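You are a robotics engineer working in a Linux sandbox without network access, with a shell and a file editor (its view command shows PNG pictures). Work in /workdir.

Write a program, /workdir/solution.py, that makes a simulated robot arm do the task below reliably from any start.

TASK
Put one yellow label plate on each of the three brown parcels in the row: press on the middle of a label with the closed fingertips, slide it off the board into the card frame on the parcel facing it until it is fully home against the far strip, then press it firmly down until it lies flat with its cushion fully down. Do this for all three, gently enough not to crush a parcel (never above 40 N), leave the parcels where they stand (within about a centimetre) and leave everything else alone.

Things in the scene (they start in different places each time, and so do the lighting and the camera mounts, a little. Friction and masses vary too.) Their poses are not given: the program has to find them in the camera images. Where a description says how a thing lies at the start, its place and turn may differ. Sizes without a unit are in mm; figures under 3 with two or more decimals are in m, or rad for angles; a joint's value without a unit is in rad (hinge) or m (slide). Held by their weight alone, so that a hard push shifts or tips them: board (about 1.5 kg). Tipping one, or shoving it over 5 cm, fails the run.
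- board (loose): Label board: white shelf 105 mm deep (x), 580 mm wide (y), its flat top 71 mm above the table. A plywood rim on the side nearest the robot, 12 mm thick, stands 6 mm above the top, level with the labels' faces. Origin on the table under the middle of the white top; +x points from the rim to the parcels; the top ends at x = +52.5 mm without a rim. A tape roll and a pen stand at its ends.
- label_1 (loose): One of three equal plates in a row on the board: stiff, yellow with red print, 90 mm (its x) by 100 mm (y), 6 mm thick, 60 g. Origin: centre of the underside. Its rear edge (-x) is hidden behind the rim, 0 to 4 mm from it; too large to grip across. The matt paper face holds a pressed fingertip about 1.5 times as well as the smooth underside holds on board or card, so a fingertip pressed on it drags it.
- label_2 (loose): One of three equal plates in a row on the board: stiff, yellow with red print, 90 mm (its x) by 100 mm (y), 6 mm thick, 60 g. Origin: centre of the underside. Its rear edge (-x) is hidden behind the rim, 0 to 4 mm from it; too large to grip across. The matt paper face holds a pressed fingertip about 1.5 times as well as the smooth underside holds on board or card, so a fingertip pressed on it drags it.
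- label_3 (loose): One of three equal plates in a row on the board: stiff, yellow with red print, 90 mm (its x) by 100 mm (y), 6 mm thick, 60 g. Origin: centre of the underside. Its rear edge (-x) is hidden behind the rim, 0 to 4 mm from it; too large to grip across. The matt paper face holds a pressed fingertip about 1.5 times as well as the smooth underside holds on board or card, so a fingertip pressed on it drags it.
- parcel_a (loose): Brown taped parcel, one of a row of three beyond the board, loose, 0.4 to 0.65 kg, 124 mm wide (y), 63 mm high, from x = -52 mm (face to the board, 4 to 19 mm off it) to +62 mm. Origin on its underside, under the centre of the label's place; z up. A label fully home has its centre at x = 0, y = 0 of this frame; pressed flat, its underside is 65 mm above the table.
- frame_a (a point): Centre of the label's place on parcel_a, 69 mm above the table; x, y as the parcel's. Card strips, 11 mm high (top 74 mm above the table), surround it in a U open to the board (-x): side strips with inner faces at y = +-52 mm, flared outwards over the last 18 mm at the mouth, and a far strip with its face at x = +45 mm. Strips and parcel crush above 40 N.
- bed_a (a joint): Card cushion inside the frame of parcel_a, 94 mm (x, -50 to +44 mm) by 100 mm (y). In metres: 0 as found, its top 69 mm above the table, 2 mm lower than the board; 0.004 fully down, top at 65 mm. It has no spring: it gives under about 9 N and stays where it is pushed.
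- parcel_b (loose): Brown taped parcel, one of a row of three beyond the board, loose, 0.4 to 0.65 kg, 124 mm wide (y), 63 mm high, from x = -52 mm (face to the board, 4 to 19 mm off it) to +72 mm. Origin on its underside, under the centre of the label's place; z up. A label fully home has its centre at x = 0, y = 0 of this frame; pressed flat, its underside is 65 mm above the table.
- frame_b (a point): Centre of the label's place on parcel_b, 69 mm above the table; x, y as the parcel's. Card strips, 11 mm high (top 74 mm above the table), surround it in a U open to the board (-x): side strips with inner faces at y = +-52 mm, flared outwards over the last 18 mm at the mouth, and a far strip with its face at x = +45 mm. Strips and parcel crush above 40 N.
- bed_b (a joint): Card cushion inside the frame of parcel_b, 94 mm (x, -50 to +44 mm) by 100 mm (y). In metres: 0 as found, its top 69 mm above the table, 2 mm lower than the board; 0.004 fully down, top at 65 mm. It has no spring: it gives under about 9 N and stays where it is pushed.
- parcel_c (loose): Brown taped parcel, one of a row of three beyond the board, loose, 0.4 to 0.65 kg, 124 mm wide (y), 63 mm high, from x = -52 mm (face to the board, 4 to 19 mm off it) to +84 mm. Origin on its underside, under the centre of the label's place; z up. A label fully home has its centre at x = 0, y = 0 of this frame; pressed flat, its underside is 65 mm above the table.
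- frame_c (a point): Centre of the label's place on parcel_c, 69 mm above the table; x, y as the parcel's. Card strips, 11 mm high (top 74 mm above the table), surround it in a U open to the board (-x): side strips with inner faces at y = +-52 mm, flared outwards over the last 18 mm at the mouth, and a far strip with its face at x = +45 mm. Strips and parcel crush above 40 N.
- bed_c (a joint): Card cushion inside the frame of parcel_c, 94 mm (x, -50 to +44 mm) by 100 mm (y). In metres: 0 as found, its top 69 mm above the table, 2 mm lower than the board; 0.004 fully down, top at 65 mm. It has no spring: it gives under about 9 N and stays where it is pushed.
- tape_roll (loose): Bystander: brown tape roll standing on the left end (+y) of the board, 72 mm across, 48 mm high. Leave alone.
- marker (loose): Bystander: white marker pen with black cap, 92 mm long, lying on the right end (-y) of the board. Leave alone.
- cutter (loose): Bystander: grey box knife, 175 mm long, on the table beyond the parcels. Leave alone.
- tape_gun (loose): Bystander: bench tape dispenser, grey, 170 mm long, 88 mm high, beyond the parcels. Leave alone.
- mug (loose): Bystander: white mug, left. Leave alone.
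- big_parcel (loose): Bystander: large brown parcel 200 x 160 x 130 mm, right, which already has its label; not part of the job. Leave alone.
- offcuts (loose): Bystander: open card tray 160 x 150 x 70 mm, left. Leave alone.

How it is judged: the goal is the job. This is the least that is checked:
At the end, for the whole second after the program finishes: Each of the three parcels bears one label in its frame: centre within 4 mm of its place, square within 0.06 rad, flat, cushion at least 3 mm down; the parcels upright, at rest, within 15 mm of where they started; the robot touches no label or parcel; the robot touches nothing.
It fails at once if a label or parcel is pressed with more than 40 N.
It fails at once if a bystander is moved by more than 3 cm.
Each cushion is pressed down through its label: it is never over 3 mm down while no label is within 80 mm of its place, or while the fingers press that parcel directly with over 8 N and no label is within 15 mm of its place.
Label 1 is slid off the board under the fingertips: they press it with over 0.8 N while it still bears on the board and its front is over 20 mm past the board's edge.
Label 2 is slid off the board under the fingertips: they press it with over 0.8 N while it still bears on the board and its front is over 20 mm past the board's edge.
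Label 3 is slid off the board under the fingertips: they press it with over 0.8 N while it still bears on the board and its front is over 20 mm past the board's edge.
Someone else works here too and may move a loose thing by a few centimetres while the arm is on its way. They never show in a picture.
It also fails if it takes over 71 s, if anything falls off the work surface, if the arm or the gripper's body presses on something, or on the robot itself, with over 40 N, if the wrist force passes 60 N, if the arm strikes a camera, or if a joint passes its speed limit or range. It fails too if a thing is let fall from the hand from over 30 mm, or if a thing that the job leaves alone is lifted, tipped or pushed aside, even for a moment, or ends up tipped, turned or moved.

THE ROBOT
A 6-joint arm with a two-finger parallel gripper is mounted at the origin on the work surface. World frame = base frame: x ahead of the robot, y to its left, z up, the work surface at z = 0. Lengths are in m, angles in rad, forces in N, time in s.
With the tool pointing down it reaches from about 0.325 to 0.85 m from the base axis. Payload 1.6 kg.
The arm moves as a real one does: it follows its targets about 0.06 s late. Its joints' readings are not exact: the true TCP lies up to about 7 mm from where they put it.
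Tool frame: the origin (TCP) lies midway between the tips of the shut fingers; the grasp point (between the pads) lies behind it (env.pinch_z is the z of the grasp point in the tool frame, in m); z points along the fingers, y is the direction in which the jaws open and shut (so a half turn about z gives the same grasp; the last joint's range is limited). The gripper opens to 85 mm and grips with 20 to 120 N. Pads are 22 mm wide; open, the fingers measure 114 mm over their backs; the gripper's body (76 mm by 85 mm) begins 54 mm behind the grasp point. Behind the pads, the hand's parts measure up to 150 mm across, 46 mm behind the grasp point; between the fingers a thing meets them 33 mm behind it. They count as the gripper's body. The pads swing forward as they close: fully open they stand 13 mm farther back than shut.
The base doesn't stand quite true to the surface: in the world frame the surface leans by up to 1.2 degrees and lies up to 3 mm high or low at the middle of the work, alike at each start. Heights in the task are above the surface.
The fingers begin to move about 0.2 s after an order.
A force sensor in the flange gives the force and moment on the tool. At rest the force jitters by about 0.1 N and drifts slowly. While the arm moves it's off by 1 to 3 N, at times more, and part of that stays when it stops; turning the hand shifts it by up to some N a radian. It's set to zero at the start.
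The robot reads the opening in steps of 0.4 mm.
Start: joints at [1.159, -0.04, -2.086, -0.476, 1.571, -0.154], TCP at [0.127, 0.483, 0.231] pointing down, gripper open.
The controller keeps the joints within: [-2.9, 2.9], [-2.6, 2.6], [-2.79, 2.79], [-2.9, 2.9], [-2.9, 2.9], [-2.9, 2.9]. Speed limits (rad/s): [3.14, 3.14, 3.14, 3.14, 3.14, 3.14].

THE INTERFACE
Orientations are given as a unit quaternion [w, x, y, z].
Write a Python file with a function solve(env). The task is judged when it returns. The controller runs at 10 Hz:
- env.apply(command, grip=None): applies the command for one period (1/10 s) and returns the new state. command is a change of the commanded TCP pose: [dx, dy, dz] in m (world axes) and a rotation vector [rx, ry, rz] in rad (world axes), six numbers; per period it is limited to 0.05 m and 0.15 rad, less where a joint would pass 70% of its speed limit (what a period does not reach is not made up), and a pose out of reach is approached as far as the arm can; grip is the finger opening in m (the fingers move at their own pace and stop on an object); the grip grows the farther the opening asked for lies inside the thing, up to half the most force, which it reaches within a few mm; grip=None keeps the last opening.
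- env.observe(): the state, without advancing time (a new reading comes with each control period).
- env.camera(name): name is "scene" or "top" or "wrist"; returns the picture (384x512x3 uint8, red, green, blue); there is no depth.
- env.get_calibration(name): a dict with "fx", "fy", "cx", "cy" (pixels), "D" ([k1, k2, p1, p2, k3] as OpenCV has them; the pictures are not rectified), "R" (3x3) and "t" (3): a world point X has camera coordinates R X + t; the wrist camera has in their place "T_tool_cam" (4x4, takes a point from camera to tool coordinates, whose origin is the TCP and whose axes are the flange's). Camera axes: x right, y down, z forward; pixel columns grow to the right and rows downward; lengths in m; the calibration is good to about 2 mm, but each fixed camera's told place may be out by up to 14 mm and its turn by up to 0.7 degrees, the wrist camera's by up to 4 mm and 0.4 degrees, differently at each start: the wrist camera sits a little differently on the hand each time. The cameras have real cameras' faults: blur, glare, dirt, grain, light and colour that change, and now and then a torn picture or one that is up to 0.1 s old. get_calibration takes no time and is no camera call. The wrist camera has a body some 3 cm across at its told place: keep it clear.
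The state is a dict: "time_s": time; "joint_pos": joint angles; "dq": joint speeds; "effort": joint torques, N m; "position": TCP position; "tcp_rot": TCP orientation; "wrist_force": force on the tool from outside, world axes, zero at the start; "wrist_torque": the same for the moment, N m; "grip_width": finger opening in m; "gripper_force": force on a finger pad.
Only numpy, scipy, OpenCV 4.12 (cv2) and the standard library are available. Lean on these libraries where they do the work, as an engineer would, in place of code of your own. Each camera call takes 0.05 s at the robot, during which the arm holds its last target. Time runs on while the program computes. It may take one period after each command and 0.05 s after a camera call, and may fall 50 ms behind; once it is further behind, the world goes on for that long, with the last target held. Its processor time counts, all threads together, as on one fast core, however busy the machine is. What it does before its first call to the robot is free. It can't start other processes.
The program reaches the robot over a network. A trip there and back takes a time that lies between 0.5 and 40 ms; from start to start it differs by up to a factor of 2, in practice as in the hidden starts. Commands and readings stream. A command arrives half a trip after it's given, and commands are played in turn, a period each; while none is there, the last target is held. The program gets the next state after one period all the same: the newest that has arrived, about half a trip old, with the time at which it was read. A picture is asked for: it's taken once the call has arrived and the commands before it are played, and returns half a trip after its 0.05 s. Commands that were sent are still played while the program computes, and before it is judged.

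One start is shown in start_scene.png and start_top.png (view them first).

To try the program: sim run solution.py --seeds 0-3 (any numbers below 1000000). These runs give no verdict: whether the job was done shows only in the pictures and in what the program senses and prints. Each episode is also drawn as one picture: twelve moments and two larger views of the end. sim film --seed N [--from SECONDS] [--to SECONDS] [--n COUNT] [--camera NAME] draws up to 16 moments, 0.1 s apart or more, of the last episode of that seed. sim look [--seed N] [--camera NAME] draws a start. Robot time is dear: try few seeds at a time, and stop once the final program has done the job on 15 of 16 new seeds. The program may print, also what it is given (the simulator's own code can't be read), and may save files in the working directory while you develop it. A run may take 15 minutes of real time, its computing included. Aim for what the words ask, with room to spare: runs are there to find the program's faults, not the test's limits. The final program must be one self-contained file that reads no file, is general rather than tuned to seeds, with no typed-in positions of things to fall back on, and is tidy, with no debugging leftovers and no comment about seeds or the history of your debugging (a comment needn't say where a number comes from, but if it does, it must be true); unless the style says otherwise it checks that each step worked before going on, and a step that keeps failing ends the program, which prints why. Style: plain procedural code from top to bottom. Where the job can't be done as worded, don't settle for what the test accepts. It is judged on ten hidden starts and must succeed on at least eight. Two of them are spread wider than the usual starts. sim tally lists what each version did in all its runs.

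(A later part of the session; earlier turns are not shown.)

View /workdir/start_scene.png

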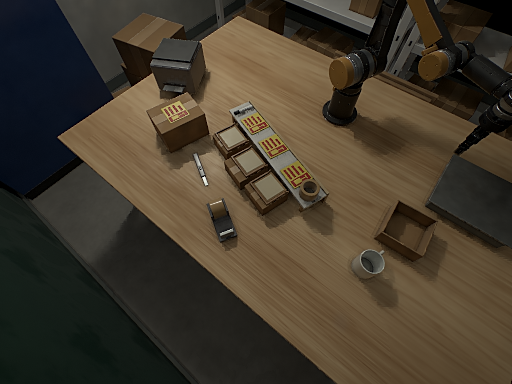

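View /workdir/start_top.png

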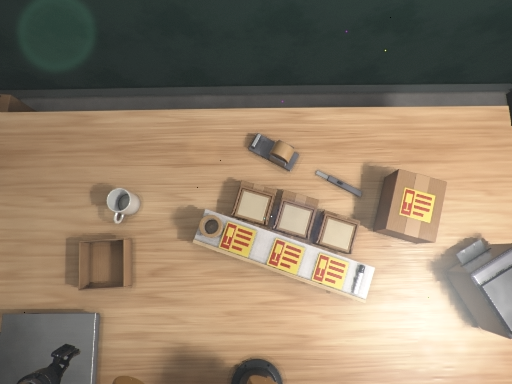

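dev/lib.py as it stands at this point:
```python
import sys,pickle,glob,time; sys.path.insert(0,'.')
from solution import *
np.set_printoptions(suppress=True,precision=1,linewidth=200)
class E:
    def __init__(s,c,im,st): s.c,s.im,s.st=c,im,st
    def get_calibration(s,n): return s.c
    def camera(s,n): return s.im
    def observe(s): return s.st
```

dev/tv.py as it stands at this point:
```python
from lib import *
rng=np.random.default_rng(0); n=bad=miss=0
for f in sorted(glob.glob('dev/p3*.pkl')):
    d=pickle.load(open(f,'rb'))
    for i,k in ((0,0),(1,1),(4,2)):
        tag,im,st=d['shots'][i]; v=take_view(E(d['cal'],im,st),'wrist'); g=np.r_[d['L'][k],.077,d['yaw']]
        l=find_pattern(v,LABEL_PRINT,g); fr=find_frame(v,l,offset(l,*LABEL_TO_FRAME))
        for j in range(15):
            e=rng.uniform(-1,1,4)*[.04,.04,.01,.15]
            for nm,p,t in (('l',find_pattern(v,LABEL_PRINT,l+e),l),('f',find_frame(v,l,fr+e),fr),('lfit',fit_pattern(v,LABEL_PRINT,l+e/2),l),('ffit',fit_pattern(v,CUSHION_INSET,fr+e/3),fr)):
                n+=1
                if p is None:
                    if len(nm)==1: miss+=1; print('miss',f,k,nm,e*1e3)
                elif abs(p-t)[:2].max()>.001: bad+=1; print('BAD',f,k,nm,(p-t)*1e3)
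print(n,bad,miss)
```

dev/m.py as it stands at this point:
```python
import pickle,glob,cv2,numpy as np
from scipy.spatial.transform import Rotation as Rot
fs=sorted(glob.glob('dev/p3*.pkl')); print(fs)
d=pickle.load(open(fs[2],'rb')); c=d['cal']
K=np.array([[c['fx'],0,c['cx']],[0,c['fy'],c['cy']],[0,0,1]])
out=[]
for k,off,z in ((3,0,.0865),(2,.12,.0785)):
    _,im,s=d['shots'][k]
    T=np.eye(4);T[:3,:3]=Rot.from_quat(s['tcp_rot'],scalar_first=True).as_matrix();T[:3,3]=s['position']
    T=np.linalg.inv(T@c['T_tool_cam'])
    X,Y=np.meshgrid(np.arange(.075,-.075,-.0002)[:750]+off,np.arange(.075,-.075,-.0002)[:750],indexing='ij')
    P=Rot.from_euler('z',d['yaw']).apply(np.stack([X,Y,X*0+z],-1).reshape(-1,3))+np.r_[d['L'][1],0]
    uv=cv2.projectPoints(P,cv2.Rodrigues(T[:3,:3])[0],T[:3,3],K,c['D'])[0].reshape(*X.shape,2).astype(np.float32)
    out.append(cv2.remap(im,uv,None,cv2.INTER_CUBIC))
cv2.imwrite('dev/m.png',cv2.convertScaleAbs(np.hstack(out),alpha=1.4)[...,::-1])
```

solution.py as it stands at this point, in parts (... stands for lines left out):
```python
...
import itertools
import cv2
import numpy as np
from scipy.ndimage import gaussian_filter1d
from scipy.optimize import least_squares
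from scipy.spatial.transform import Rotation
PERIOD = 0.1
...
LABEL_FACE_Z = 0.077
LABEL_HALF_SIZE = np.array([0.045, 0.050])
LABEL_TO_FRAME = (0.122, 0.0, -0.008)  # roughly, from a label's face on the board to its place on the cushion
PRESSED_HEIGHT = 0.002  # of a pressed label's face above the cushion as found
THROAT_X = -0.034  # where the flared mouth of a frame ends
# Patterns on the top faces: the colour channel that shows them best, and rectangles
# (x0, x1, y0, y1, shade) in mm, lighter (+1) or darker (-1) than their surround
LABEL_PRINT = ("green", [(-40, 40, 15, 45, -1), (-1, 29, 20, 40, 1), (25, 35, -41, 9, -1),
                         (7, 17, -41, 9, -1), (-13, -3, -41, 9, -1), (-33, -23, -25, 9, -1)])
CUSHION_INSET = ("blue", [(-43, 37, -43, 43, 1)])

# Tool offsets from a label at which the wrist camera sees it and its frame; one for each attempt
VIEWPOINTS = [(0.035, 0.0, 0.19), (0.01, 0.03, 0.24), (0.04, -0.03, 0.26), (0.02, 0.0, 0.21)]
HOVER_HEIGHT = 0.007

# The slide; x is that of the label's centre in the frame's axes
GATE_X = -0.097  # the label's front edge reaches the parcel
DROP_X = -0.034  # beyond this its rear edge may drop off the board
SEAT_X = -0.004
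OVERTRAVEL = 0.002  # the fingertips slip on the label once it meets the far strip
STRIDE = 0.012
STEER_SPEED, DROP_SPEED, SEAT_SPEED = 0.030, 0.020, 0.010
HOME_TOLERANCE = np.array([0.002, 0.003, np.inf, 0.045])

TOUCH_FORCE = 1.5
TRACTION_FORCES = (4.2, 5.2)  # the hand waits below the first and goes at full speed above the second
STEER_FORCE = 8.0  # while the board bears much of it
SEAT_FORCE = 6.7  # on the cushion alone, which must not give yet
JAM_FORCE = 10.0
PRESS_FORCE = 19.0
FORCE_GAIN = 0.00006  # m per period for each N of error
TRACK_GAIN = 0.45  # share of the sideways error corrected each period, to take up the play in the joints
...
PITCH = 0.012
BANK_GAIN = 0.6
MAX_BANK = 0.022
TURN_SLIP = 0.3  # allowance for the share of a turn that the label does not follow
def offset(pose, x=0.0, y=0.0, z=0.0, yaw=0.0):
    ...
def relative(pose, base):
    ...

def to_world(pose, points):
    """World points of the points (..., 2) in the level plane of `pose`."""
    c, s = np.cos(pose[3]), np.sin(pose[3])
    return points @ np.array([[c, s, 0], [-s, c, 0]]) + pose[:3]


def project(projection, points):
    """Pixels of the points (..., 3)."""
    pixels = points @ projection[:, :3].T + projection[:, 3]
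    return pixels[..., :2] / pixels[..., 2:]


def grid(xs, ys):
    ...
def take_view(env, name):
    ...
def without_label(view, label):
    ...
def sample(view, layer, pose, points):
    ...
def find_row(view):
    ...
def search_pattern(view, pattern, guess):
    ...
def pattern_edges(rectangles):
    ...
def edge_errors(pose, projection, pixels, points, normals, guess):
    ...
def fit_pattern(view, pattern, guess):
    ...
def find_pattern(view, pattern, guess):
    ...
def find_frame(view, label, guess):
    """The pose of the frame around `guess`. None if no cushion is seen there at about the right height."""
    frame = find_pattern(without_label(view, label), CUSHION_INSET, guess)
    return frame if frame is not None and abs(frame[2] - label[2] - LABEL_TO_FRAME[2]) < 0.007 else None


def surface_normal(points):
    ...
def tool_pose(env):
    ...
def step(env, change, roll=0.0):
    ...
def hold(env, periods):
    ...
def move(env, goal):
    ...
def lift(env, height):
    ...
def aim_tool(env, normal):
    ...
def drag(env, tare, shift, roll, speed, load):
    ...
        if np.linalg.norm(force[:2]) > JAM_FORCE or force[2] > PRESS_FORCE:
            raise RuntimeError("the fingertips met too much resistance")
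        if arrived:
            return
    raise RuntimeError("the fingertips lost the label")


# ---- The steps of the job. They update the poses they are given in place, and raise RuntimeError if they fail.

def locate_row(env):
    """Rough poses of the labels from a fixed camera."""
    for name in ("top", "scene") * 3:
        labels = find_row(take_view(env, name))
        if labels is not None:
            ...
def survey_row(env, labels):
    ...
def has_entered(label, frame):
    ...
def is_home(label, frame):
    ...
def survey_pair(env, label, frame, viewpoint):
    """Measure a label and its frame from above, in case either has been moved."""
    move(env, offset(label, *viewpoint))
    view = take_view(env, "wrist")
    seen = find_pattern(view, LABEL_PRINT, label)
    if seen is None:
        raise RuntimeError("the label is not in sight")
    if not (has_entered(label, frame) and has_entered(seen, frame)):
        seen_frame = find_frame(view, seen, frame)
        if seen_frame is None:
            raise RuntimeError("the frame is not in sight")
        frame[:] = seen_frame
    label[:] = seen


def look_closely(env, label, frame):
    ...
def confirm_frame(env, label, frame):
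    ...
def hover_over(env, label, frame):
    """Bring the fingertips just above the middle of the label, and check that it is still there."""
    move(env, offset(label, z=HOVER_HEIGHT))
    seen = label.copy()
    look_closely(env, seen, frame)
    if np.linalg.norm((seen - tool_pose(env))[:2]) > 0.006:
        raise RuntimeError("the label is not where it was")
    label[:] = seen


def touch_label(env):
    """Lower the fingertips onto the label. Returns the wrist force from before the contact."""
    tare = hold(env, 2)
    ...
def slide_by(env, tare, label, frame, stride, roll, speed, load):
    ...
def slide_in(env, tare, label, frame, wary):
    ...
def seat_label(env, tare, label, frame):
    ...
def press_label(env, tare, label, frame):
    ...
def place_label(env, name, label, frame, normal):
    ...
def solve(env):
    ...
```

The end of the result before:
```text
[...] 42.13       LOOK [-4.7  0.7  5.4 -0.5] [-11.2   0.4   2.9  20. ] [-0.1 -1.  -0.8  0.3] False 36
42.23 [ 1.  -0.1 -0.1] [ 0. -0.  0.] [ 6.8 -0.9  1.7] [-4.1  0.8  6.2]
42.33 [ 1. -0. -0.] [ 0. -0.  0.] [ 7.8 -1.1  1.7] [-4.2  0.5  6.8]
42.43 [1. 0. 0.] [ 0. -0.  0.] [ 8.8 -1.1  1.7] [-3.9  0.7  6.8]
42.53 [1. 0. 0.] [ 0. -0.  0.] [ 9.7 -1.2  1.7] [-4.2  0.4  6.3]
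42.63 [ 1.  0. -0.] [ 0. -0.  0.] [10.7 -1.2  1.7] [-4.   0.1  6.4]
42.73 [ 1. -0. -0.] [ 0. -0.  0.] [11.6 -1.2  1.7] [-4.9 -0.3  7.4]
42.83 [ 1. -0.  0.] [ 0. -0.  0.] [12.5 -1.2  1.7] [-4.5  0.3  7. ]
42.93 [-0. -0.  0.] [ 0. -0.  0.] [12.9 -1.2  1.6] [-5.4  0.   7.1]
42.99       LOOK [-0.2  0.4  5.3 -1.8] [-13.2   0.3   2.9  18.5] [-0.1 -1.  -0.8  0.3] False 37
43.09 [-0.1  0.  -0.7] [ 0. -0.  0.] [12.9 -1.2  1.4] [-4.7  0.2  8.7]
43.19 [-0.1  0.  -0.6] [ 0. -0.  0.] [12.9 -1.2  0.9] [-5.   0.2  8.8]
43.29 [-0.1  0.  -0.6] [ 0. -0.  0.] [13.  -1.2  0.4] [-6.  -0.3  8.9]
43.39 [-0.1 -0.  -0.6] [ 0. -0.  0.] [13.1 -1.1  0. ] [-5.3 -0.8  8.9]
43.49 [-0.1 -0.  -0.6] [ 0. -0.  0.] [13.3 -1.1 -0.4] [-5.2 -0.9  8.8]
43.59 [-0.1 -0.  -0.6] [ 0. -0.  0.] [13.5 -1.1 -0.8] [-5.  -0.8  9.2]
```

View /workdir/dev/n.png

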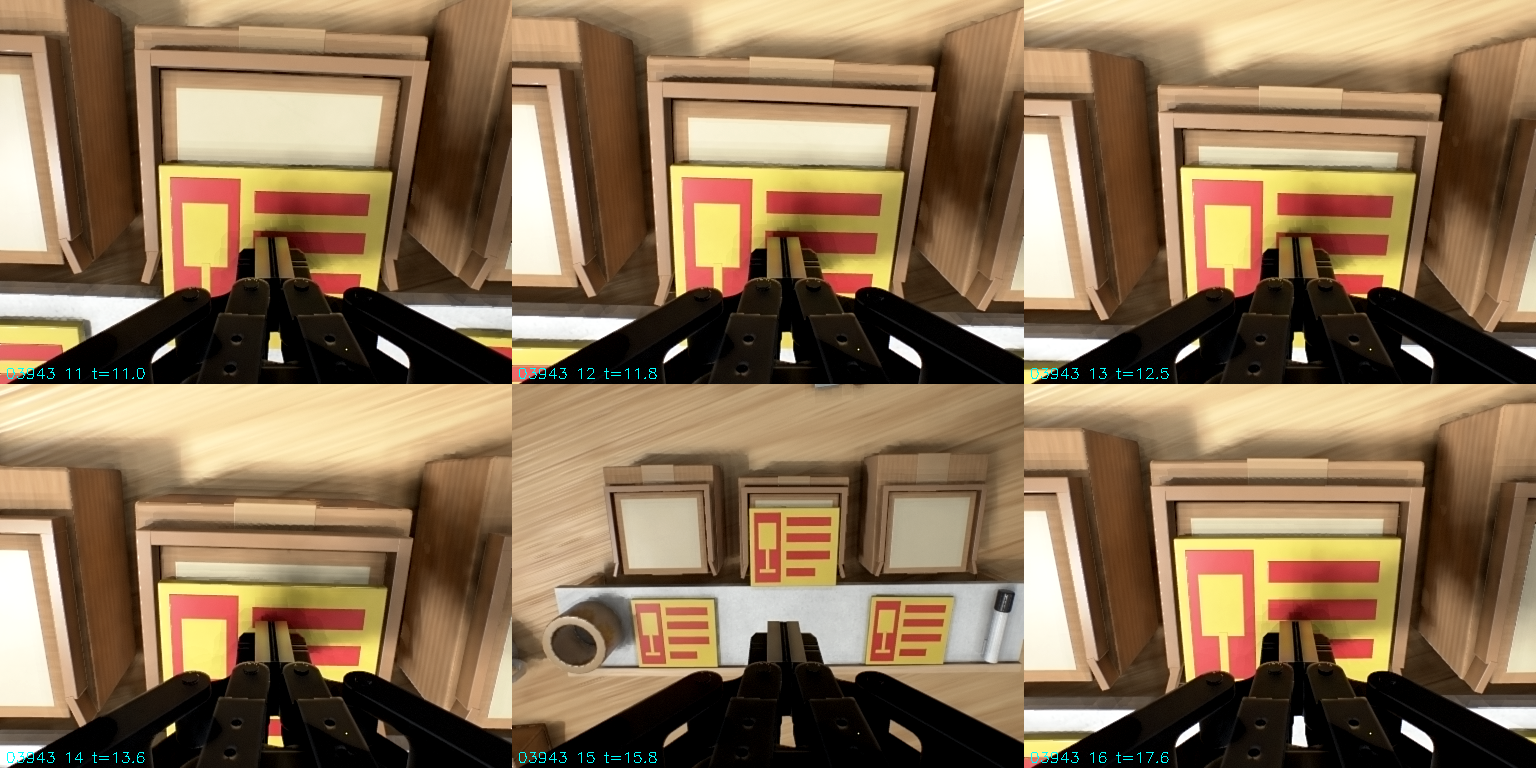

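```bash
cd /workdir; python3 - <<'E'
s=open('solution.py').read()
def rep(a,b):
    global s
    assert s.count(a)==1,a
    s=s.replace(a,b)
rep("TRACTION_FORCES = (4.2, 5.2)  # the hand waits below the first and goes at full speed above the second","SKID_FORCE = 3.5  # below this the fingertips may skid on the label")
a=s.index("def drag("); b=s.index("# ---- The steps")
s=s[:a]+'''def bear_down(env, tare, load):
    """Build up the downward force `load` and rest under it, so that the fingertips stick. Returns the force."""
    force = env.observe()["wrist_force"] - tare
    for _ in range(20):
        force = step(env, [0, 0, FORCE_GAIN * (force[2] - load), 0]) - tare
        if force[2] > 0.8 * load:
            return hold(env, 2) - tare
    raise RuntimeError("the fingertips lost the label")


def drag(env, tare, shift, roll, speed, load):
    """Drag the label by `shift` under the downward force `load`, pausing whenever it sinks from under the tips."""
    length = max(np.linalg.norm(shift[:2]), 0.001)
    periods = int(np.ceil(max(length, 0.2 * abs(shift[3])) / (speed * PERIOD) - 0.1))
    sideways = np.array([-shift[1], shift[0], 0, 0]) / length
    on_track = tool_pose(env)
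    force = env.observe()["wrist_force"] - tare
    for share in [1 / periods] * periods + [0]:
        if force[2] < SKID_FORCE:
            force = bear_down(env, tare, load)
            on_track = tool_pose(env)
        change = share * shift - TRACK_GAIN * sideways * (sideways @ (tool_pose(env) - on_track))
        change[2] = FORCE_GAIN * (force[2] - load)
        force = step(env, change, share * roll) - tare
        if np.linalg.norm(force[:2]) > JAM_FORCE or force[2] > PRESS_FORCE:
            raise RuntimeError("the fingertips met too much resistance")


'''+s[b:]
rep('''    """The pose of the frame around `guess`. None if no cushion is seen there at about the right height."""
    frame = find_pattern(without_label(view, label), CUSHION_INSET, guess)
    return frame if frame is not None and abs(frame[2] - label[2] - LABEL_TO_FRAME[2]) < 0.007 else None''',
'''    """The pose of the frame around `guess`. None unless a whole cushion is seen there at about the right height."""
    frame = find_pattern(view, CUSHION_INSET, guess)
    if frame is None or abs(frame[2] - label[2] - LABEL_TO_FRAME[2]) > 0.007:
        return None
    outline, _ = pattern_edges(CUSHION_INSET[1])
    return frame if sample(view, "clear", frame, 1.1 * outline[None]).mean() > 0.9 else None''')
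rep('''    move(env, offset(label, *viewpoint))
    view = take_view(env, "wrist")
    seen = find_pattern(view, LABEL_PRINT, label)
    if seen is None:
        raise RuntimeError("the label is not in sight")
''','''    seen = label
    for _ in range(2):
        move(env, offset(seen, *viewpoint))
        view = take_view(env, "wrist")
        seen = find_pattern(view, LABEL_PRINT, seen)
        if seen is None:
            raise RuntimeError("the label is not in sight")
        if np.linalg.norm((seen - label)[:2]) < 0.008:  # otherwise the view is centred on it afresh
            break
''')
rep("VIEWPOINTS = [(0.035, 0.0, 0.19), (0.01, 0.03, 0.24), (0.04, -0.03, 0.26), (0.02, 0.0, 0.21)]","VIEWPOINTS = [(0.04, 0.0, 0.20), (0.04, 0.03, 0.28), (0.045, -0.03, 0.26), (0.04, 0.0, 0.23)]")
open('solution.py','w').write(s)
E
cat > dev/t5.py <<'E'
from lib import *
M=[]
for f in glob.glob('dev/log_*.pkl'):
    d=pickle.load(open(f,'rb'))
    for i0,_,fr in d['notes']:
        t0=d['log'][i0][1]['time_s']; n,im,st,c=[s for s in d['shots'] if s[2]['time_s']<t0 and s[2]['position'][2]>.2][-1]
        v=take_view(E(c,im,st),'wrist'); r=find_frame(v,offset(fr,-.122,0,.008),fr)
        M.append((project(v['projection'],to_world(fr,np.array([.041,0])))[1], r is not None))
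print(np.array(M).T)
E
python3 dev/t5.py; OMP_NUM_THREADS=1 python3 dev/tv.py | tail
```

```text
[[ 23.1  68.6 128.5  24.5  22.6  29.6  15.8  23.5 -13.5 134.5  27.3  22.8  16.2  24.   16.4  27.6  20.   24.   27.   27.  112.7  19.8  21.8  23.3  17.7  19.8  24.   20.2  20.2  26.6  15.1  22.8
   26.9  22.7  26.8]
 [  1.    0.    0.    1.    1.    1.    1.    1.    0.    0.    1.    1.    1.    1.    1.    1.    1.    1.    1.    1.    0.    1.    1.    1.    1.    1.    1.    1.    1.    1.    1.    1.
    1.    1.    1. ]]
BAD dev/p3_420_88.pkl 0 ffit [ 3.  -1.9 22.6  0.7]
BAD dev/p3_452_220.pkl 0 lfit [-18.3   0.6  -0.6   0.3]
BAD dev/p3_452_220.pkl 1 lfit [-18.5   0.9  -1.    1.3]
BAD dev/p3_456_148.pkl 1 lfit [-18.   -2.3  -0.1   5.1]
miss dev/p3_496_100.pkl 1 f [-28.1 -32.4   9.4  50.1]
1080 4 1
```

```bash
cd /workdir; for m in 0 1 2; do (cat solution.py; echo "VERBOSE=0;MODE=$m"; cat dev/tail.py dev/inject.py) > dev/inj$m.py; sim run dev/inj$m.py --seeds $((11+m)) ; done
```

```bash
cd /workdir; sed -n 1,60p solution.py; sed -n '/---- Motion/,$p' solution.py; awk 'length>120' solution.py
```

```text
seed 11: ran (65.12 s, 0.19 s of it while the program computed)
  peaks (forces smoothed over 0.04 s; joint_speed as a share of its limit): {'wrist_N': 19.9, 'joint_speed': 0.38}
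  printed:
    normal 6 [-5.7 28.2]
    row [488.8 -41.   82.4 168.1] corr [-41.1  29.3 -44.2  41.  -39.9  49.1]
    pair t=3.9 [-124.5    6.     9.2   -0.4] moved [ 0.8 -1.2] [ 0.1 -1.1]
    INJECT both moved
    An attempt at the middle label failed: the label is not where it was.
    pair t=8.8 [-124.     6.     9.3    1. ] moved [32.1 -4.7] [31.6 -4.6]
      END [0.  0.3 2.1 0.1] seatx 0.2 travel 4.1 maxy 0.4 maxyaw 3 slip [-3.1 -0.8 -0.6] frame [ 0.2  1.3 -1. ] looks 13
    pair t=24.0 [-119.8   -4.6    8.7    2.3] moved [ 2.2 -1.1] [1.  0.1]
    INJECT label moved
    An attempt at the left label failed: the label is not where it was.
    pair t=28.8 [-119.6   -4.4   10.    -0.2] moved [ 5.5 29.3] [-0.  -1.5]
      END [-0.3 -0.3  1.7  1.4] seatx 0.2 travel 4.2 maxy 0.4 maxyaw 4 slip [-1.4 -1.1 -3.6] frame [ 0.1  1.3 -1.3] looks 12
    pair t=43.9 [-122.6   13.1    8.6  -47.1] moved [-1.1 -0.8] [-0.7 -0.8]
    INJECT frame moved
    An attempt at the right label failed: the frame is not where it was.
    pair t=49.6 [-122.9   13.     6.7  -50.8] moved [-0.2 -1.2] [ -5.1 -24.6]
      END [-0.1  0.8  1.6  0. ] seatx 0.3 travel 4.2 maxy 1.1 maxyaw 6 slip [-1.6 -0.3 -3.3] frame [ 0.2  1.  -0.2] looks 13
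    All three labels are home and pressed down.
    /workdir/dev/log_86430.pkl shots 56 looks 44
seed 11 drawn, picture: /workdir/pics/film_46_11.png
1 run
seed 12: ran (65.59 s, 0.33 s of it while the program computed)
  peaks (forces smoothed over 0.04 s; joint_speed as a share of its limit): {'wrist_N': 22.13, 'joint_speed': 0.29}
  printed:
    normal 6 [-18.1   9.6]
    row [483.1  93.3  84.6 -84.3] corr [ 42.  -46.   43.1 -42.7  44.5 -47.2]
    pair t=4.9 [-122.7    7.9    7.   -44.4] moved [ 0.3 -0.3] [ 0.  -0.4]
    INJECT abort at edge
    An attempt at the middle label failed: injected.
    pair t=13.8 [-60.5   2.2   9.8  -0.9] moved [0.2 1.4] [0. 0.]
    INJECT abort inside
    An attempt at the middle label failed: injected.
    pair t=22.2 [-26.4   0.4   7.1   5.6] moved [-0.9  0.7] [0. 0.]
      END [-0.2  0.1  2.   0.1] seatx -0.1 travel 4.2 maxy 0.7 maxyaw 9 slip [-4.2  1.  10.5] frame [-0.   0.2  0.8] looks 5
    pair t=33.5 [-119.5   -4.2    6.1  -48.2] moved [ 0.5 -0.8] [0.1 0.6]
      END [-0.6 -0.1  1.4  4.5] seatx -0.5 travel 4.2 maxy 0.6 maxyaw 10 slip [-5.3  2.  16.6] frame [-0.  -0.9 -0.6] looks 14
    pair t=49.4 [-121.4  -14.4    6.9   21.1] moved [-0.1 -0.6] [-0.2 -1.3]
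      END [-0.3 -0.   1.6 -0.1] seatx -0.2 travel 4.1 maxy 0.3 maxyaw 3 slip [-3.  -0.6 -1.5] frame [-0.1 -0.8 -2. ] looks 16
    All three labels are home and pressed down.
    /workdir/dev/log_91424.pkl shots 57 looks 48
seed 12 drawn, picture: /workdir/pics/film_47_12.png
1 run
seed 13: ran (52.18 s, 0.31 s of it while the program computed)
  peaks (forces smoothed over 0.04 s; joint_speed as a share of its limit): {'wrist_N': 21.29, 'joint_speed': 0.34}
  printed:
    normal 6 [-3.4 22.8]
    row [ 536.7    9.2   86.5 -318.9] corr [-12.3 -12.7 -11.3 -10.8  -8.   -8. ]
    pair t=3.5 [-119.3    6.4    5.8    8.4] moved [-0.1 -0.2] [ 0.  -0.2]
    INJECT catch
      END [-0.4  0.7  1.2  0.6] seatx -0.2 travel 4.1 maxy 3.1 maxyaw 12 slip [ -7.5   0.9 -23.5] frame [ -0.7   0.8 -14.1] looks 14
    pair t=19.4 [-124.4   -6.4    7.3   -9.7] moved [ 0.2 -0. ] [ 0.4 -0.8]
      END [-0.4 -0.2  1.8 -2.3] seatx -0.1 travel 4.2 maxy 0.7 maxyaw 4 slip [-3.9  2.3  6.4] frame [-1.4  0.5  0. ] looks 16
    pair t=35.2 [-122.3   14.9    5.6  -32. ] moved [-0.2 -0.4] [-0.4 -1.8]
      END [-0.3 -0.1  1.3  1.1] seatx -0.4 travel 4.2 maxy 1.6 maxyaw 3 slip [-6.9 -0.9 14.4] frame [-1.   0.1  0.1] looks 16
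    All three labels are home and pressed down.
    /workdir/dev/log_03943.pkl shots 52 looks 46
seed 13 drawn, picture: /workdir/pics/film_48_13.png
1 run
```

```text
"""Slide three label plates off their board into the frames on three parcels and press them down.

A fixed camera finds the row of labels roughly. The wrist camera then measures each label by its
print and each frame by the pale inset of its cushion. The shut fingertips drag a label in short
strides under force control, with a look after each stride, seat it and press it down.

A pose is an array [x, y, z, yaw] in the world frame. Units are m, rad, N and s.
"""
import itertools

import cv2
import numpy as np
from scipy.ndimage import gaussian_filter1d
from scipy.optimize import least_squares
from scipy.spatial.transform import Rotation

PERIOD = 0.1

# The scene
LABEL_FACE_Z = 0.077
LABEL_HALF_SIZE = np.array([0.045, 0.050])
LABEL_TO_FRAME = (0.122, 0.0, -0.008)  # roughly, from a label's face on the board to its place on the cushion
PRESSED_HEIGHT = 0.002  # of a pressed label's face above the cushion as found
THROAT_X = -0.034  # where the flared mouth of a frame ends

# Patterns on the top faces: the colour channel that shows them best, and rectangles
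# (x0, x1, y0, y1, shade) in mm, lighter (+1) or darker (-1) than their surround
LABEL_PRINT = ("green", [(-40, 40, 15, 45, -1), (-1, 29, 20, 40, 1), (25, 35, -41, 9, -1),
                         (7, 17, -41, 9, -1), (-13, -3, -41, 9, -1), (-33, -23, -25, 9, -1)])
CUSHION_INSET = ("blue", [(-43, 37, -43, 43, 1)])

# Tool offsets from a label at which the wrist camera sees it and its frame; one for each attempt
VIEWPOINTS = [(0.04, 0.0, 0.20), (0.04, 0.03, 0.28), (0.045, -0.03, 0.26), (0.04, 0.0, 0.23)]
HOVER_HEIGHT = 0.007

# The slide; x is that of the label's centre in the frame's axes
GATE_X = -0.097  # the label's front edge reaches the parcel
DROP_X = -0.034  # beyond this its rear edge may drop off the board
SEAT_X = -0.004
OVERTRAVEL = 0.002  # the fingertips slip on the label once it meets the far strip
STRIDE = 0.012
STEER_SPEED, DROP_SPEED, SEAT_SPEED = 0.030, 0.020, 0.010
HOME_TOLERANCE = np.array([0.002, 0.003, np.inf, 0.045])

TOUCH_FORCE = 1.5
SKID_FORCE = 3.5  # below this the fingertips may skid on the label
STEER_FORCE = 8.0  # while the board bears much of it
SEAT_FORCE = 6.7  # on the cushion alone, which must not give yet
JAM_FORCE = 10.0
PRESS_FORCE = 19.0
FORCE_GAIN = 0.00006  # m per period for each N of error
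TRACK_GAIN = 0.45  # share of the sideways error corrected each period, to take up the play in the joints

# A label follows a turn of the hand best when the front edges of the pads pull it
# and the hand leans on the pad at the outside of the turn.
PITCH = 0.012
BANK_GAIN = 0.6
MAX_BANK = 0.022
TURN_SLIP = 0.3  # allowance for the share of a turn that the label does not follow

# ---- Motion

def tool_pose(env):
    state = env.observe()
    heading = Rotation.from_quat(state["tcp_rot"], scalar_first=True).apply([1, 0, 0])
    return np.array([*state["position"], np.arctan2(heading[1], heading[0])])


def step(env, change, roll=0.0):
    """Change the tool's pose and its roll over one period, with the fingers shut. Returns the wrist force."""
    yaw = tool_pose(env)[3]
    return env.apply([*change[:3], roll * np.cos(yaw), roll * np.sin(yaw), change[3]], grip=0.0)["wrist_force"]


def hold(env, periods):
    """Stand still and return the mean wrist force."""
    return np.mean([step(env, np.zeros(4)) for _ in range(periods)], axis=0)


def move(env, goal):
    """Go smoothly to `goal` in a straight line through free space."""
    shift = goal - tool_pose(env)
    distance = max(np.linalg.norm(shift[:3]), 0.4 * abs(shift[3]))
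    periods = int(np.ceil(2.5 * np.sqrt(distance) / PERIOD)) + 1
    for share in np.diff(-0.5 * np.cos(np.linspace(0, np.pi, periods + 1))):
        step(env, share * shift)
    hold(env, 2)


def lift(env, height):
    move(env, offset(tool_pose(env), z=height))


def aim_tool(env, normal):
    """Set the fingers square to the surface with this normal, but for the forward pitch."""
    fingers = Rotation.from_quat(env.observe()["tcp_rot"], scalar_first=True).apply([0, 0, 1])
    yaw = tool_pose(env)[3]
    turn, _ = Rotation.align_vectors([-normal - PITCH * np.array([np.cos(yaw), np.sin(yaw), 0])], [fingers])
    env.apply([0, 0, 0, *turn.as_rotvec()])


def bear_down(env, tare, load):
    """Build up the downward force `load` and rest under it, so that the fingertips stick. Returns the force."""
    force = env.observe()["wrist_force"] - tare
    for _ in range(20):
        force = step(env, [0, 0, FORCE_GAIN * (force[2] - load), 0]) - tare
        if force[2] > 0.8 * load:
            return hold(env, 2) - tare
    raise RuntimeError("the fingertips lost the label")


def drag(env, tare, shift, roll, speed, load):
    """Drag the label by `shift` under the downward force `load`, pausing whenever it sinks from under the tips."""
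    length = max(np.linalg.norm(shift[:2]), 0.001)
    periods = int(np.ceil(max(length, 0.2 * abs(shift[3])) / (speed * PERIOD) - 0.1))
    sideways = np.array([-shift[1], shift[0], 0, 0]) / length
    on_track = tool_pose(env)
    force = env.observe()["wrist_force"] - tare
    for share in [1 / periods] * periods + [0]:
        if force[2] < SKID_FORCE:
            force = bear_down(env, tare, load)
            on_track = tool_pose(env)
        change = share * shift - TRACK_GAIN * sideways * (sideways @ (tool_pose(env) - on_track))
        change[2] = FORCE_GAIN * (force[2] - load)
        force = step(env, change, share * roll) - tare
        if np.linalg.norm(force[:2]) > JAM_FORCE or force[2] > PRESS_FORCE:
            raise RuntimeError("the fingertips met too much resistance")


# ---- The steps of the job. They update the poses they are given in place, and raise RuntimeError if they fail.

def locate_row(env):
    """Rough poses of the labels from a fixed camera."""
    for name in ("top", "scene") * 3:
        labels = find_row(take_view(env, name))
        if labels is not None:
            return labels
    raise RuntimeError("no row of three labels is in sight")


def survey_row(env, labels):
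    """Measure the row with the wrist camera. Returns the poses of the frames and the surface's normal."""
    for viewpoint in VIEWPOINTS:
        move(env, offset(labels[1], *viewpoint))
        view = take_view(env, "wrist")
        frames, points = [], []
        for label in labels:
            seen = find_pattern(view, LABEL_PRINT, label)
            if seen is not None:
                label[:] = seen
                points.append(seen[:3])
            frames.append(offset(label, *LABEL_TO_FRAME))
            seen = find_frame(view, label, frames[-1])
            if seen is not None:
                frames[-1] = seen
                points.append(seen[:3] - [0, 0, LABEL_TO_FRAME[2]])
        if len(points) >= 4:
            return frames, surface_normal(np.array(points))
    raise RuntimeError("the wrist camera does not see the labels and frames")


def has_entered(label, frame):
    """Whether the label's front edge is in the frame, where it hides part of the cushion."""
    return relative(label, frame)[0] > GATE_X + 0.003


def is_home(label, frame):
    return np.all(np.abs(relative(label, frame)) < HOME_TOLERANCE)


def survey_pair(env, label, frame, viewpoint):
    """Measure a label and its frame from above, in case either has been moved."""
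    seen = label
    for _ in range(2):
        move(env, offset(seen, *viewpoint))
        view = take_view(env, "wrist")
        seen = find_pattern(view, LABEL_PRINT, seen)
        if seen is None:
            raise RuntimeError("the label is not in sight")
        if np.linalg.norm((seen - label)[:2]) < 0.008:  # otherwise the view is centred on it afresh
            break
    if not (has_entered(label, frame) and has_entered(seen, frame)):
        seen_frame = find_frame(view, seen, frame)
        if seen_frame is None:
            raise RuntimeError("the frame is not in sight")
        frame[:] = seen_frame
    label[:] = seen


def look_closely(env, label, frame):
    """Measure the label under the fingers again, and its frame if it shows. Returns whether the frame did."""
    for _ in range(3):
        view = take_view(env, "wrist")
        seen = fit_pattern(view, LABEL_PRINT, label)
        if seen is None:
            seen = find_pattern(view, LABEL_PRINT, label)
        if seen is not None and abs(seen[2] - label[2]) < 0.006:
            break
    else:
        raise RuntimeError("the label is not under the fingers")
    label[:] = seen
    seen = fit_pattern(without_label(view, label), CUSHION_INSET, frame)
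    if seen is None or np.abs(seen - frame)[:3].max() > 0.006:
        return False
    x, y, z, yaw = relative(seen, frame)
    frame[:] = offset(frame, 0.3 * x, y, 0.3 * z, yaw)  # one picture, which may be stale, is less sure of x and z
    return True


def confirm_frame(env, label, frame):
    """Check that nobody has moved the frame."""
    if not any(look_closely(env, label.copy(), frame) for _ in range(3)):
        raise RuntimeError("the frame is not where it was")


def hover_over(env, label, frame):
    """Bring the fingertips just above the middle of the label, and check that it is still there."""
    move(env, offset(label, z=HOVER_HEIGHT))
    seen = label.copy()
    look_closely(env, seen, frame)
    if np.linalg.norm((seen - tool_pose(env))[:2]) > 0.006:
        raise RuntimeError("the label is not where it was")
    label[:] = seen


def touch_label(env):
    """Lower the fingertips onto the label. Returns the wrist force from before the contact."""
    tare = hold(env, 2)
    for _ in range(35):
        if (step(env, [0, 0, -0.0006, 0]) - tare)[2] > TOUCH_FORCE and (hold(env, 1) - tare)[2] > TOUCH_FORCE:
            return tare
    raise RuntimeError("the fingertips did not meet the label")


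def slide_by(env, tare, label, frame, stride, roll, speed, load):
    """Slide the label by `stride`, given in the frame's axes, and measure where it went."""
    shift = offset(frame, *stride) - frame
    drag(env, tare, shift, roll, speed, load)
    label += shift
    look_closely(env, label, frame)
    slip = label - tool_pose(env)
    if np.linalg.norm(slip[:2]) > 0.018 or abs(slip[3]) > 0.35:
        raise RuntimeError("the label slipped too far under the fingertips")


def slide_in(env, tare, label, frame, wary):
    """Line the label up with the frame's mouth and steer it in, backing out a little if a corner catches."""
    caught, bank = False, 0.0
    for _ in range(20):
        if wary and not has_entered(label, frame):
            confirm_frame(env, label, frame)
        x, y, _, yaw = relative(label, frame)
        if x > SEAT_X - 0.003:
            return
        # The part of the label that is between the strips, or about to be, is kept on the centre line.
        lead = (LABEL_HALF_SIZE[0] + min(THROAT_X - x, LABEL_HALF_SIZE[0])) / 2
        stride = np.array([min(STRIDE, SEAT_X - x), -y - TURN_SLIP * lead * yaw, 0, -yaw])
        if x < GATE_X - 0.002:
            stride[0] = GATE_X - x
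            stride /= np.ceil(np.linalg.norm(stride[:2]) / (2 * STRIDE))
        elif caught or abs(yaw) > 0.06 or (x < DROP_X and abs(y + lead * yaw) > 0.003):
            stride[0] = -STRIDE / 2
        roll = np.clip(-BANK_GAIN * yaw, -MAX_BANK, MAX_BANK) - bank
        bank += roll
        speed, load = (STEER_SPEED, STEER_FORCE) if x + stride[0] < DROP_X else (DROP_SPEED, SEAT_FORCE)
        slide_by(env, tare, label, frame, stride, roll, speed, load)
        caught = x > GATE_X and relative(label, frame)[0] < x + stride[0] - 0.75 * STRIDE
    raise RuntimeError("the label does not go into the frame")


def seat_label(env, tare, label, frame):
    """Push the label home against the far strip."""
    for _ in range(3):
        x, y, _, yaw = relative(label, frame)
        slide_by(env, tare, label, frame, [max(OVERTRAVEL - x, 0), -y / 2, 0, -yaw / 2], 0, SEAT_SPEED, SEAT_FORCE)
        if is_home(label, frame):
            return
    raise RuntimeError("the label does not go home")


def press_label(env, tare, label, frame):
    """Press until the cushion bears the full force for half a second, let go, and check how the label lies."""
    start = tool_pose(env)
    force = env.observe()["wrist_force"] - tare
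    firm_periods = 0
    for _ in range(40):
        change = FORCE_GAIN * (force - [0, 0, PRESS_FORCE]) * [0.2, 0.2, 1]
        force = step(env, [*np.clip(change, -0.0007, 0.0007), 0]) - tare
        firm_periods = firm_periods + 1 if force[2] > 0.8 * PRESS_FORCE else 0
        if firm_periods == 5:
            break
    else:
        raise RuntimeError("the cushion did not bottom out")
    label[2] += (tool_pose(env) - start)[2]
    for _ in range(3):  # the hand springs back as it is unloaded, which would pull the label off the far strip
        step(env, offset(frame, x=0.0008, z=0.0015) - frame)
    lift(env, 0.015)
    look_closely(env, label, frame)
    if not is_home(label, frame):
        raise RuntimeError("the label did not stay home")
    if (label - frame)[2] > PRESSED_HEIGHT + 0.003:
        raise RuntimeError("the label does not lie flat")


def place_label(env, name, label, frame, normal):
    """Do the job for one label, starting again from a new viewpoint if a step fails."""
    for attempt, viewpoint in enumerate(VIEWPOINTS):
        # Glare or dirt can hide a frame from close by, so after one alarm the view from above is trusted.
        wary = attempt == 0
        try:
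            survey_pair(env, label, frame, viewpoint)
            aim_tool(env, normal)
            hover_over(env, label, frame)
            tare = touch_label(env)
            slide_in(env, tare, label, frame, wary)
            seat_label(env, tare, label, frame)
            press_label(env, tare, label, frame)
            return
        except RuntimeError as error:
            print(f"An attempt at the {name} label failed: {error}.")
            lift(env, 0.02)
    raise RuntimeError(f"the {name} label could not be placed in {len(VIEWPOINTS)} attempts")


def solve(env):
    try:
        labels = locate_row(env)
        frames, normal = survey_row(env, labels)
        for name, index in (("middle", 1), ("left", 0), ("right", 2)):
            place_label(env, name, labels[index], frames[index], normal)
        print("All three labels are home and pressed down.")
    except RuntimeError as error:
        print(f"Stopped: {error}.")
    lift(env, 0.05)
```

```bash
cd /workdir; python3 - <<'E'
s=open('solution.py').read()
a='''            press_label(env, tare, label, frame)
            return
'''
assert a in s
s=s.replace(a,'''            press_label(env, tare, label, frame)
            x, y, z, yaw = relative(label, frame)
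            print(f"The {name} label lies {1000 * np.hypot(x, y):.1f} mm and {abs(yaw):.3f} rad from its place, "
                  f"and {1000 * abs(z - PRESSED_HEIGHT):.1f} mm from its pressed height.")
            return
''')
open('solution.py','w').write(s)
E
python3 -c "import solution" && sim run solution.py --seeds 100-107
```

```text
seed 100: ran (51.48 s, 0.16 s of it while the program computed)
  peaks (forces smoothed over 0.04 s; joint_speed as a share of its limit): {'wrist_N': 20.75, 'joint_speed': 0.39}
  printed:
    The middle label lies 0.1 mm and 0.006 rad from its place, and 0.3 mm from its pressed height.
    The left label lies 0.2 mm and 0.002 rad from its place, and 0.0 mm from its pressed height.
    The right label lies 0.1 mm and 0.002 rad from its place, and 0.3 mm from its pressed height.
    All three labels are home and pressed down.
seed 101: ran (50.5 s, 0.17 s of it while the program computed)
  peaks (forces smoothed over 0.04 s; joint_speed as a share of its limit): {'wrist_N': 20.29, 'joint_speed': 0.35}
  printed:
    The middle label lies 1.2 mm and 0.003 rad from its place, and 0.5 mm from its pressed height.
    The left label lies 0.5 mm and 0.001 rad from its place, and 0.3 mm from its pressed height.
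    The right label lies 0.1 mm and 0.000 rad from its place, and 0.2 mm from its pressed height.
    All three labels are home and pressed down.
seed 102: ran (49.13 s, 0.17 s of it while the program computed)
  peaks (forces smoothed over 0.04 s; joint_speed as a share of its limit): {'wrist_N': 22.16, 'joint_speed': 0.32}
  printed:
    The middle label lies 0.2 mm and 0.001 rad from its place, and 0.2 mm from its pressed height.
    The left label lies 0.4 mm and 0.002 rad from its place, and 0.0 mm from its pressed height.
    The right label lies 0.2 mm and 0.002 rad from its place, and 0.1 mm from its pressed height.
    All three labels are home and pressed down.
seed 103: ran (49.6 s, 0.16 s of it while the program computed)
  peaks (forces smoothed over 0.04 s; joint_speed as a share of its limit): {'wrist_N': 20.75, 'joint_speed': 0.31}
  printed:
    The middle label lies 0.1 mm and 0.001 rad from its place, and 0.0 mm from its pressed height.
    The left label lies 0.3 mm and 0.002 rad from its place, and 0.4 mm from its pressed height.
    The right label lies 0.2 mm and 0.002 rad from its place, and 0.1 mm from its pressed height.
    All three labels are home and pressed down.
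seed 104: ran (50.32 s, 0.09 s of it while the program computed)
  peaks (forces smoothed over 0.04 s; joint_speed as a share of its limit): {'wrist_N': 22.17, 'joint_speed': 0.28}
  printed:
    The middle label lies 0.5 mm and 0.002 rad from its place, and 0.1 mm from its pressed height.
    The left label lies 0.8 mm and 0.002 rad from its place, and 0.6 mm from its pressed height.
    The right label lies 0.4 mm and 0.002 rad from its place, and 0.3 mm from its pressed height.
    All three labels are home and pressed down.
seed 105: ran (50.99 s, 0.15 s of it while the program computed)
  peaks (forces smoothed over 0.04 s; joint_speed as a share of its limit): {'wrist_N': 21.54, 'joint_speed': 0.37}
  printed:
    The middle label lies 0.7 mm and 0.000 rad from its place, and 0.2 mm from its pressed height.
    The left label lies 1.6 mm and 0.001 rad from its place, and 0.5 mm from its pressed height.
    The right label lies 0.8 mm and 0.002 rad from its place, and 0.6 mm from its pressed height.
    All three labels are home and pressed down.
seed 106: ran (49.02 s, 0.17 s of it while the program computed)
  peaks (forces smoothed over 0.04 s; joint_speed as a share of its limit): {'wrist_N': 20.56, 'joint_speed': 0.33}
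  printed:
    The middle label lies 0.3 mm and 0.000 rad from its place, and 0.3 mm from its pressed height.
    The left label lies 1.7 mm and 0.001 rad from its place, and 0.3 mm from its pressed height.
    The right label lies 0.4 mm and 0.001 rad from its place, and 0.2 mm from its pressed height.
    All three labels are home and pressed down.
seed 107: ran (49.28 s, 0.16 s of it while the program computed)
  peaks (forces smoothed over 0.04 s; joint_speed as a share of its limit): {'wrist_N': 20.15, 'joint_speed': 0.4}
  printed:
    The middle label lies 0.8 mm and 0.002 rad from its place, and 0.6 mm from its pressed height.
    The left label lies 0.1 mm and 0.001 rad from its place, and 0.3 mm from its pressed height.
    The right label lies 0.1 mm and 0.002 rad from its place, and 0.7 mm from its pressed height.
    All three labels are home and pressed down.
seed 100 drawn, picture: /workdir/pics/film_56_100.png
seed 101 drawn, picture: /workdir/pics/film_56_101.png
seed 102 drawn, picture: /workdir/pics/film_56_102.png
seed 103 drawn, picture: /workdir/pics/film_56_103.png
seed 104 drawn, picture: /workdir/pics/film_56_104.png
seed 105 drawn, picture: /workdir/pics/film_56_105.png
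seed 106 drawn, picture: /workdir/pics/film_56_106.png
seed 107 drawn, picture: /workdir/pics/film_56_107.png
8 run
```

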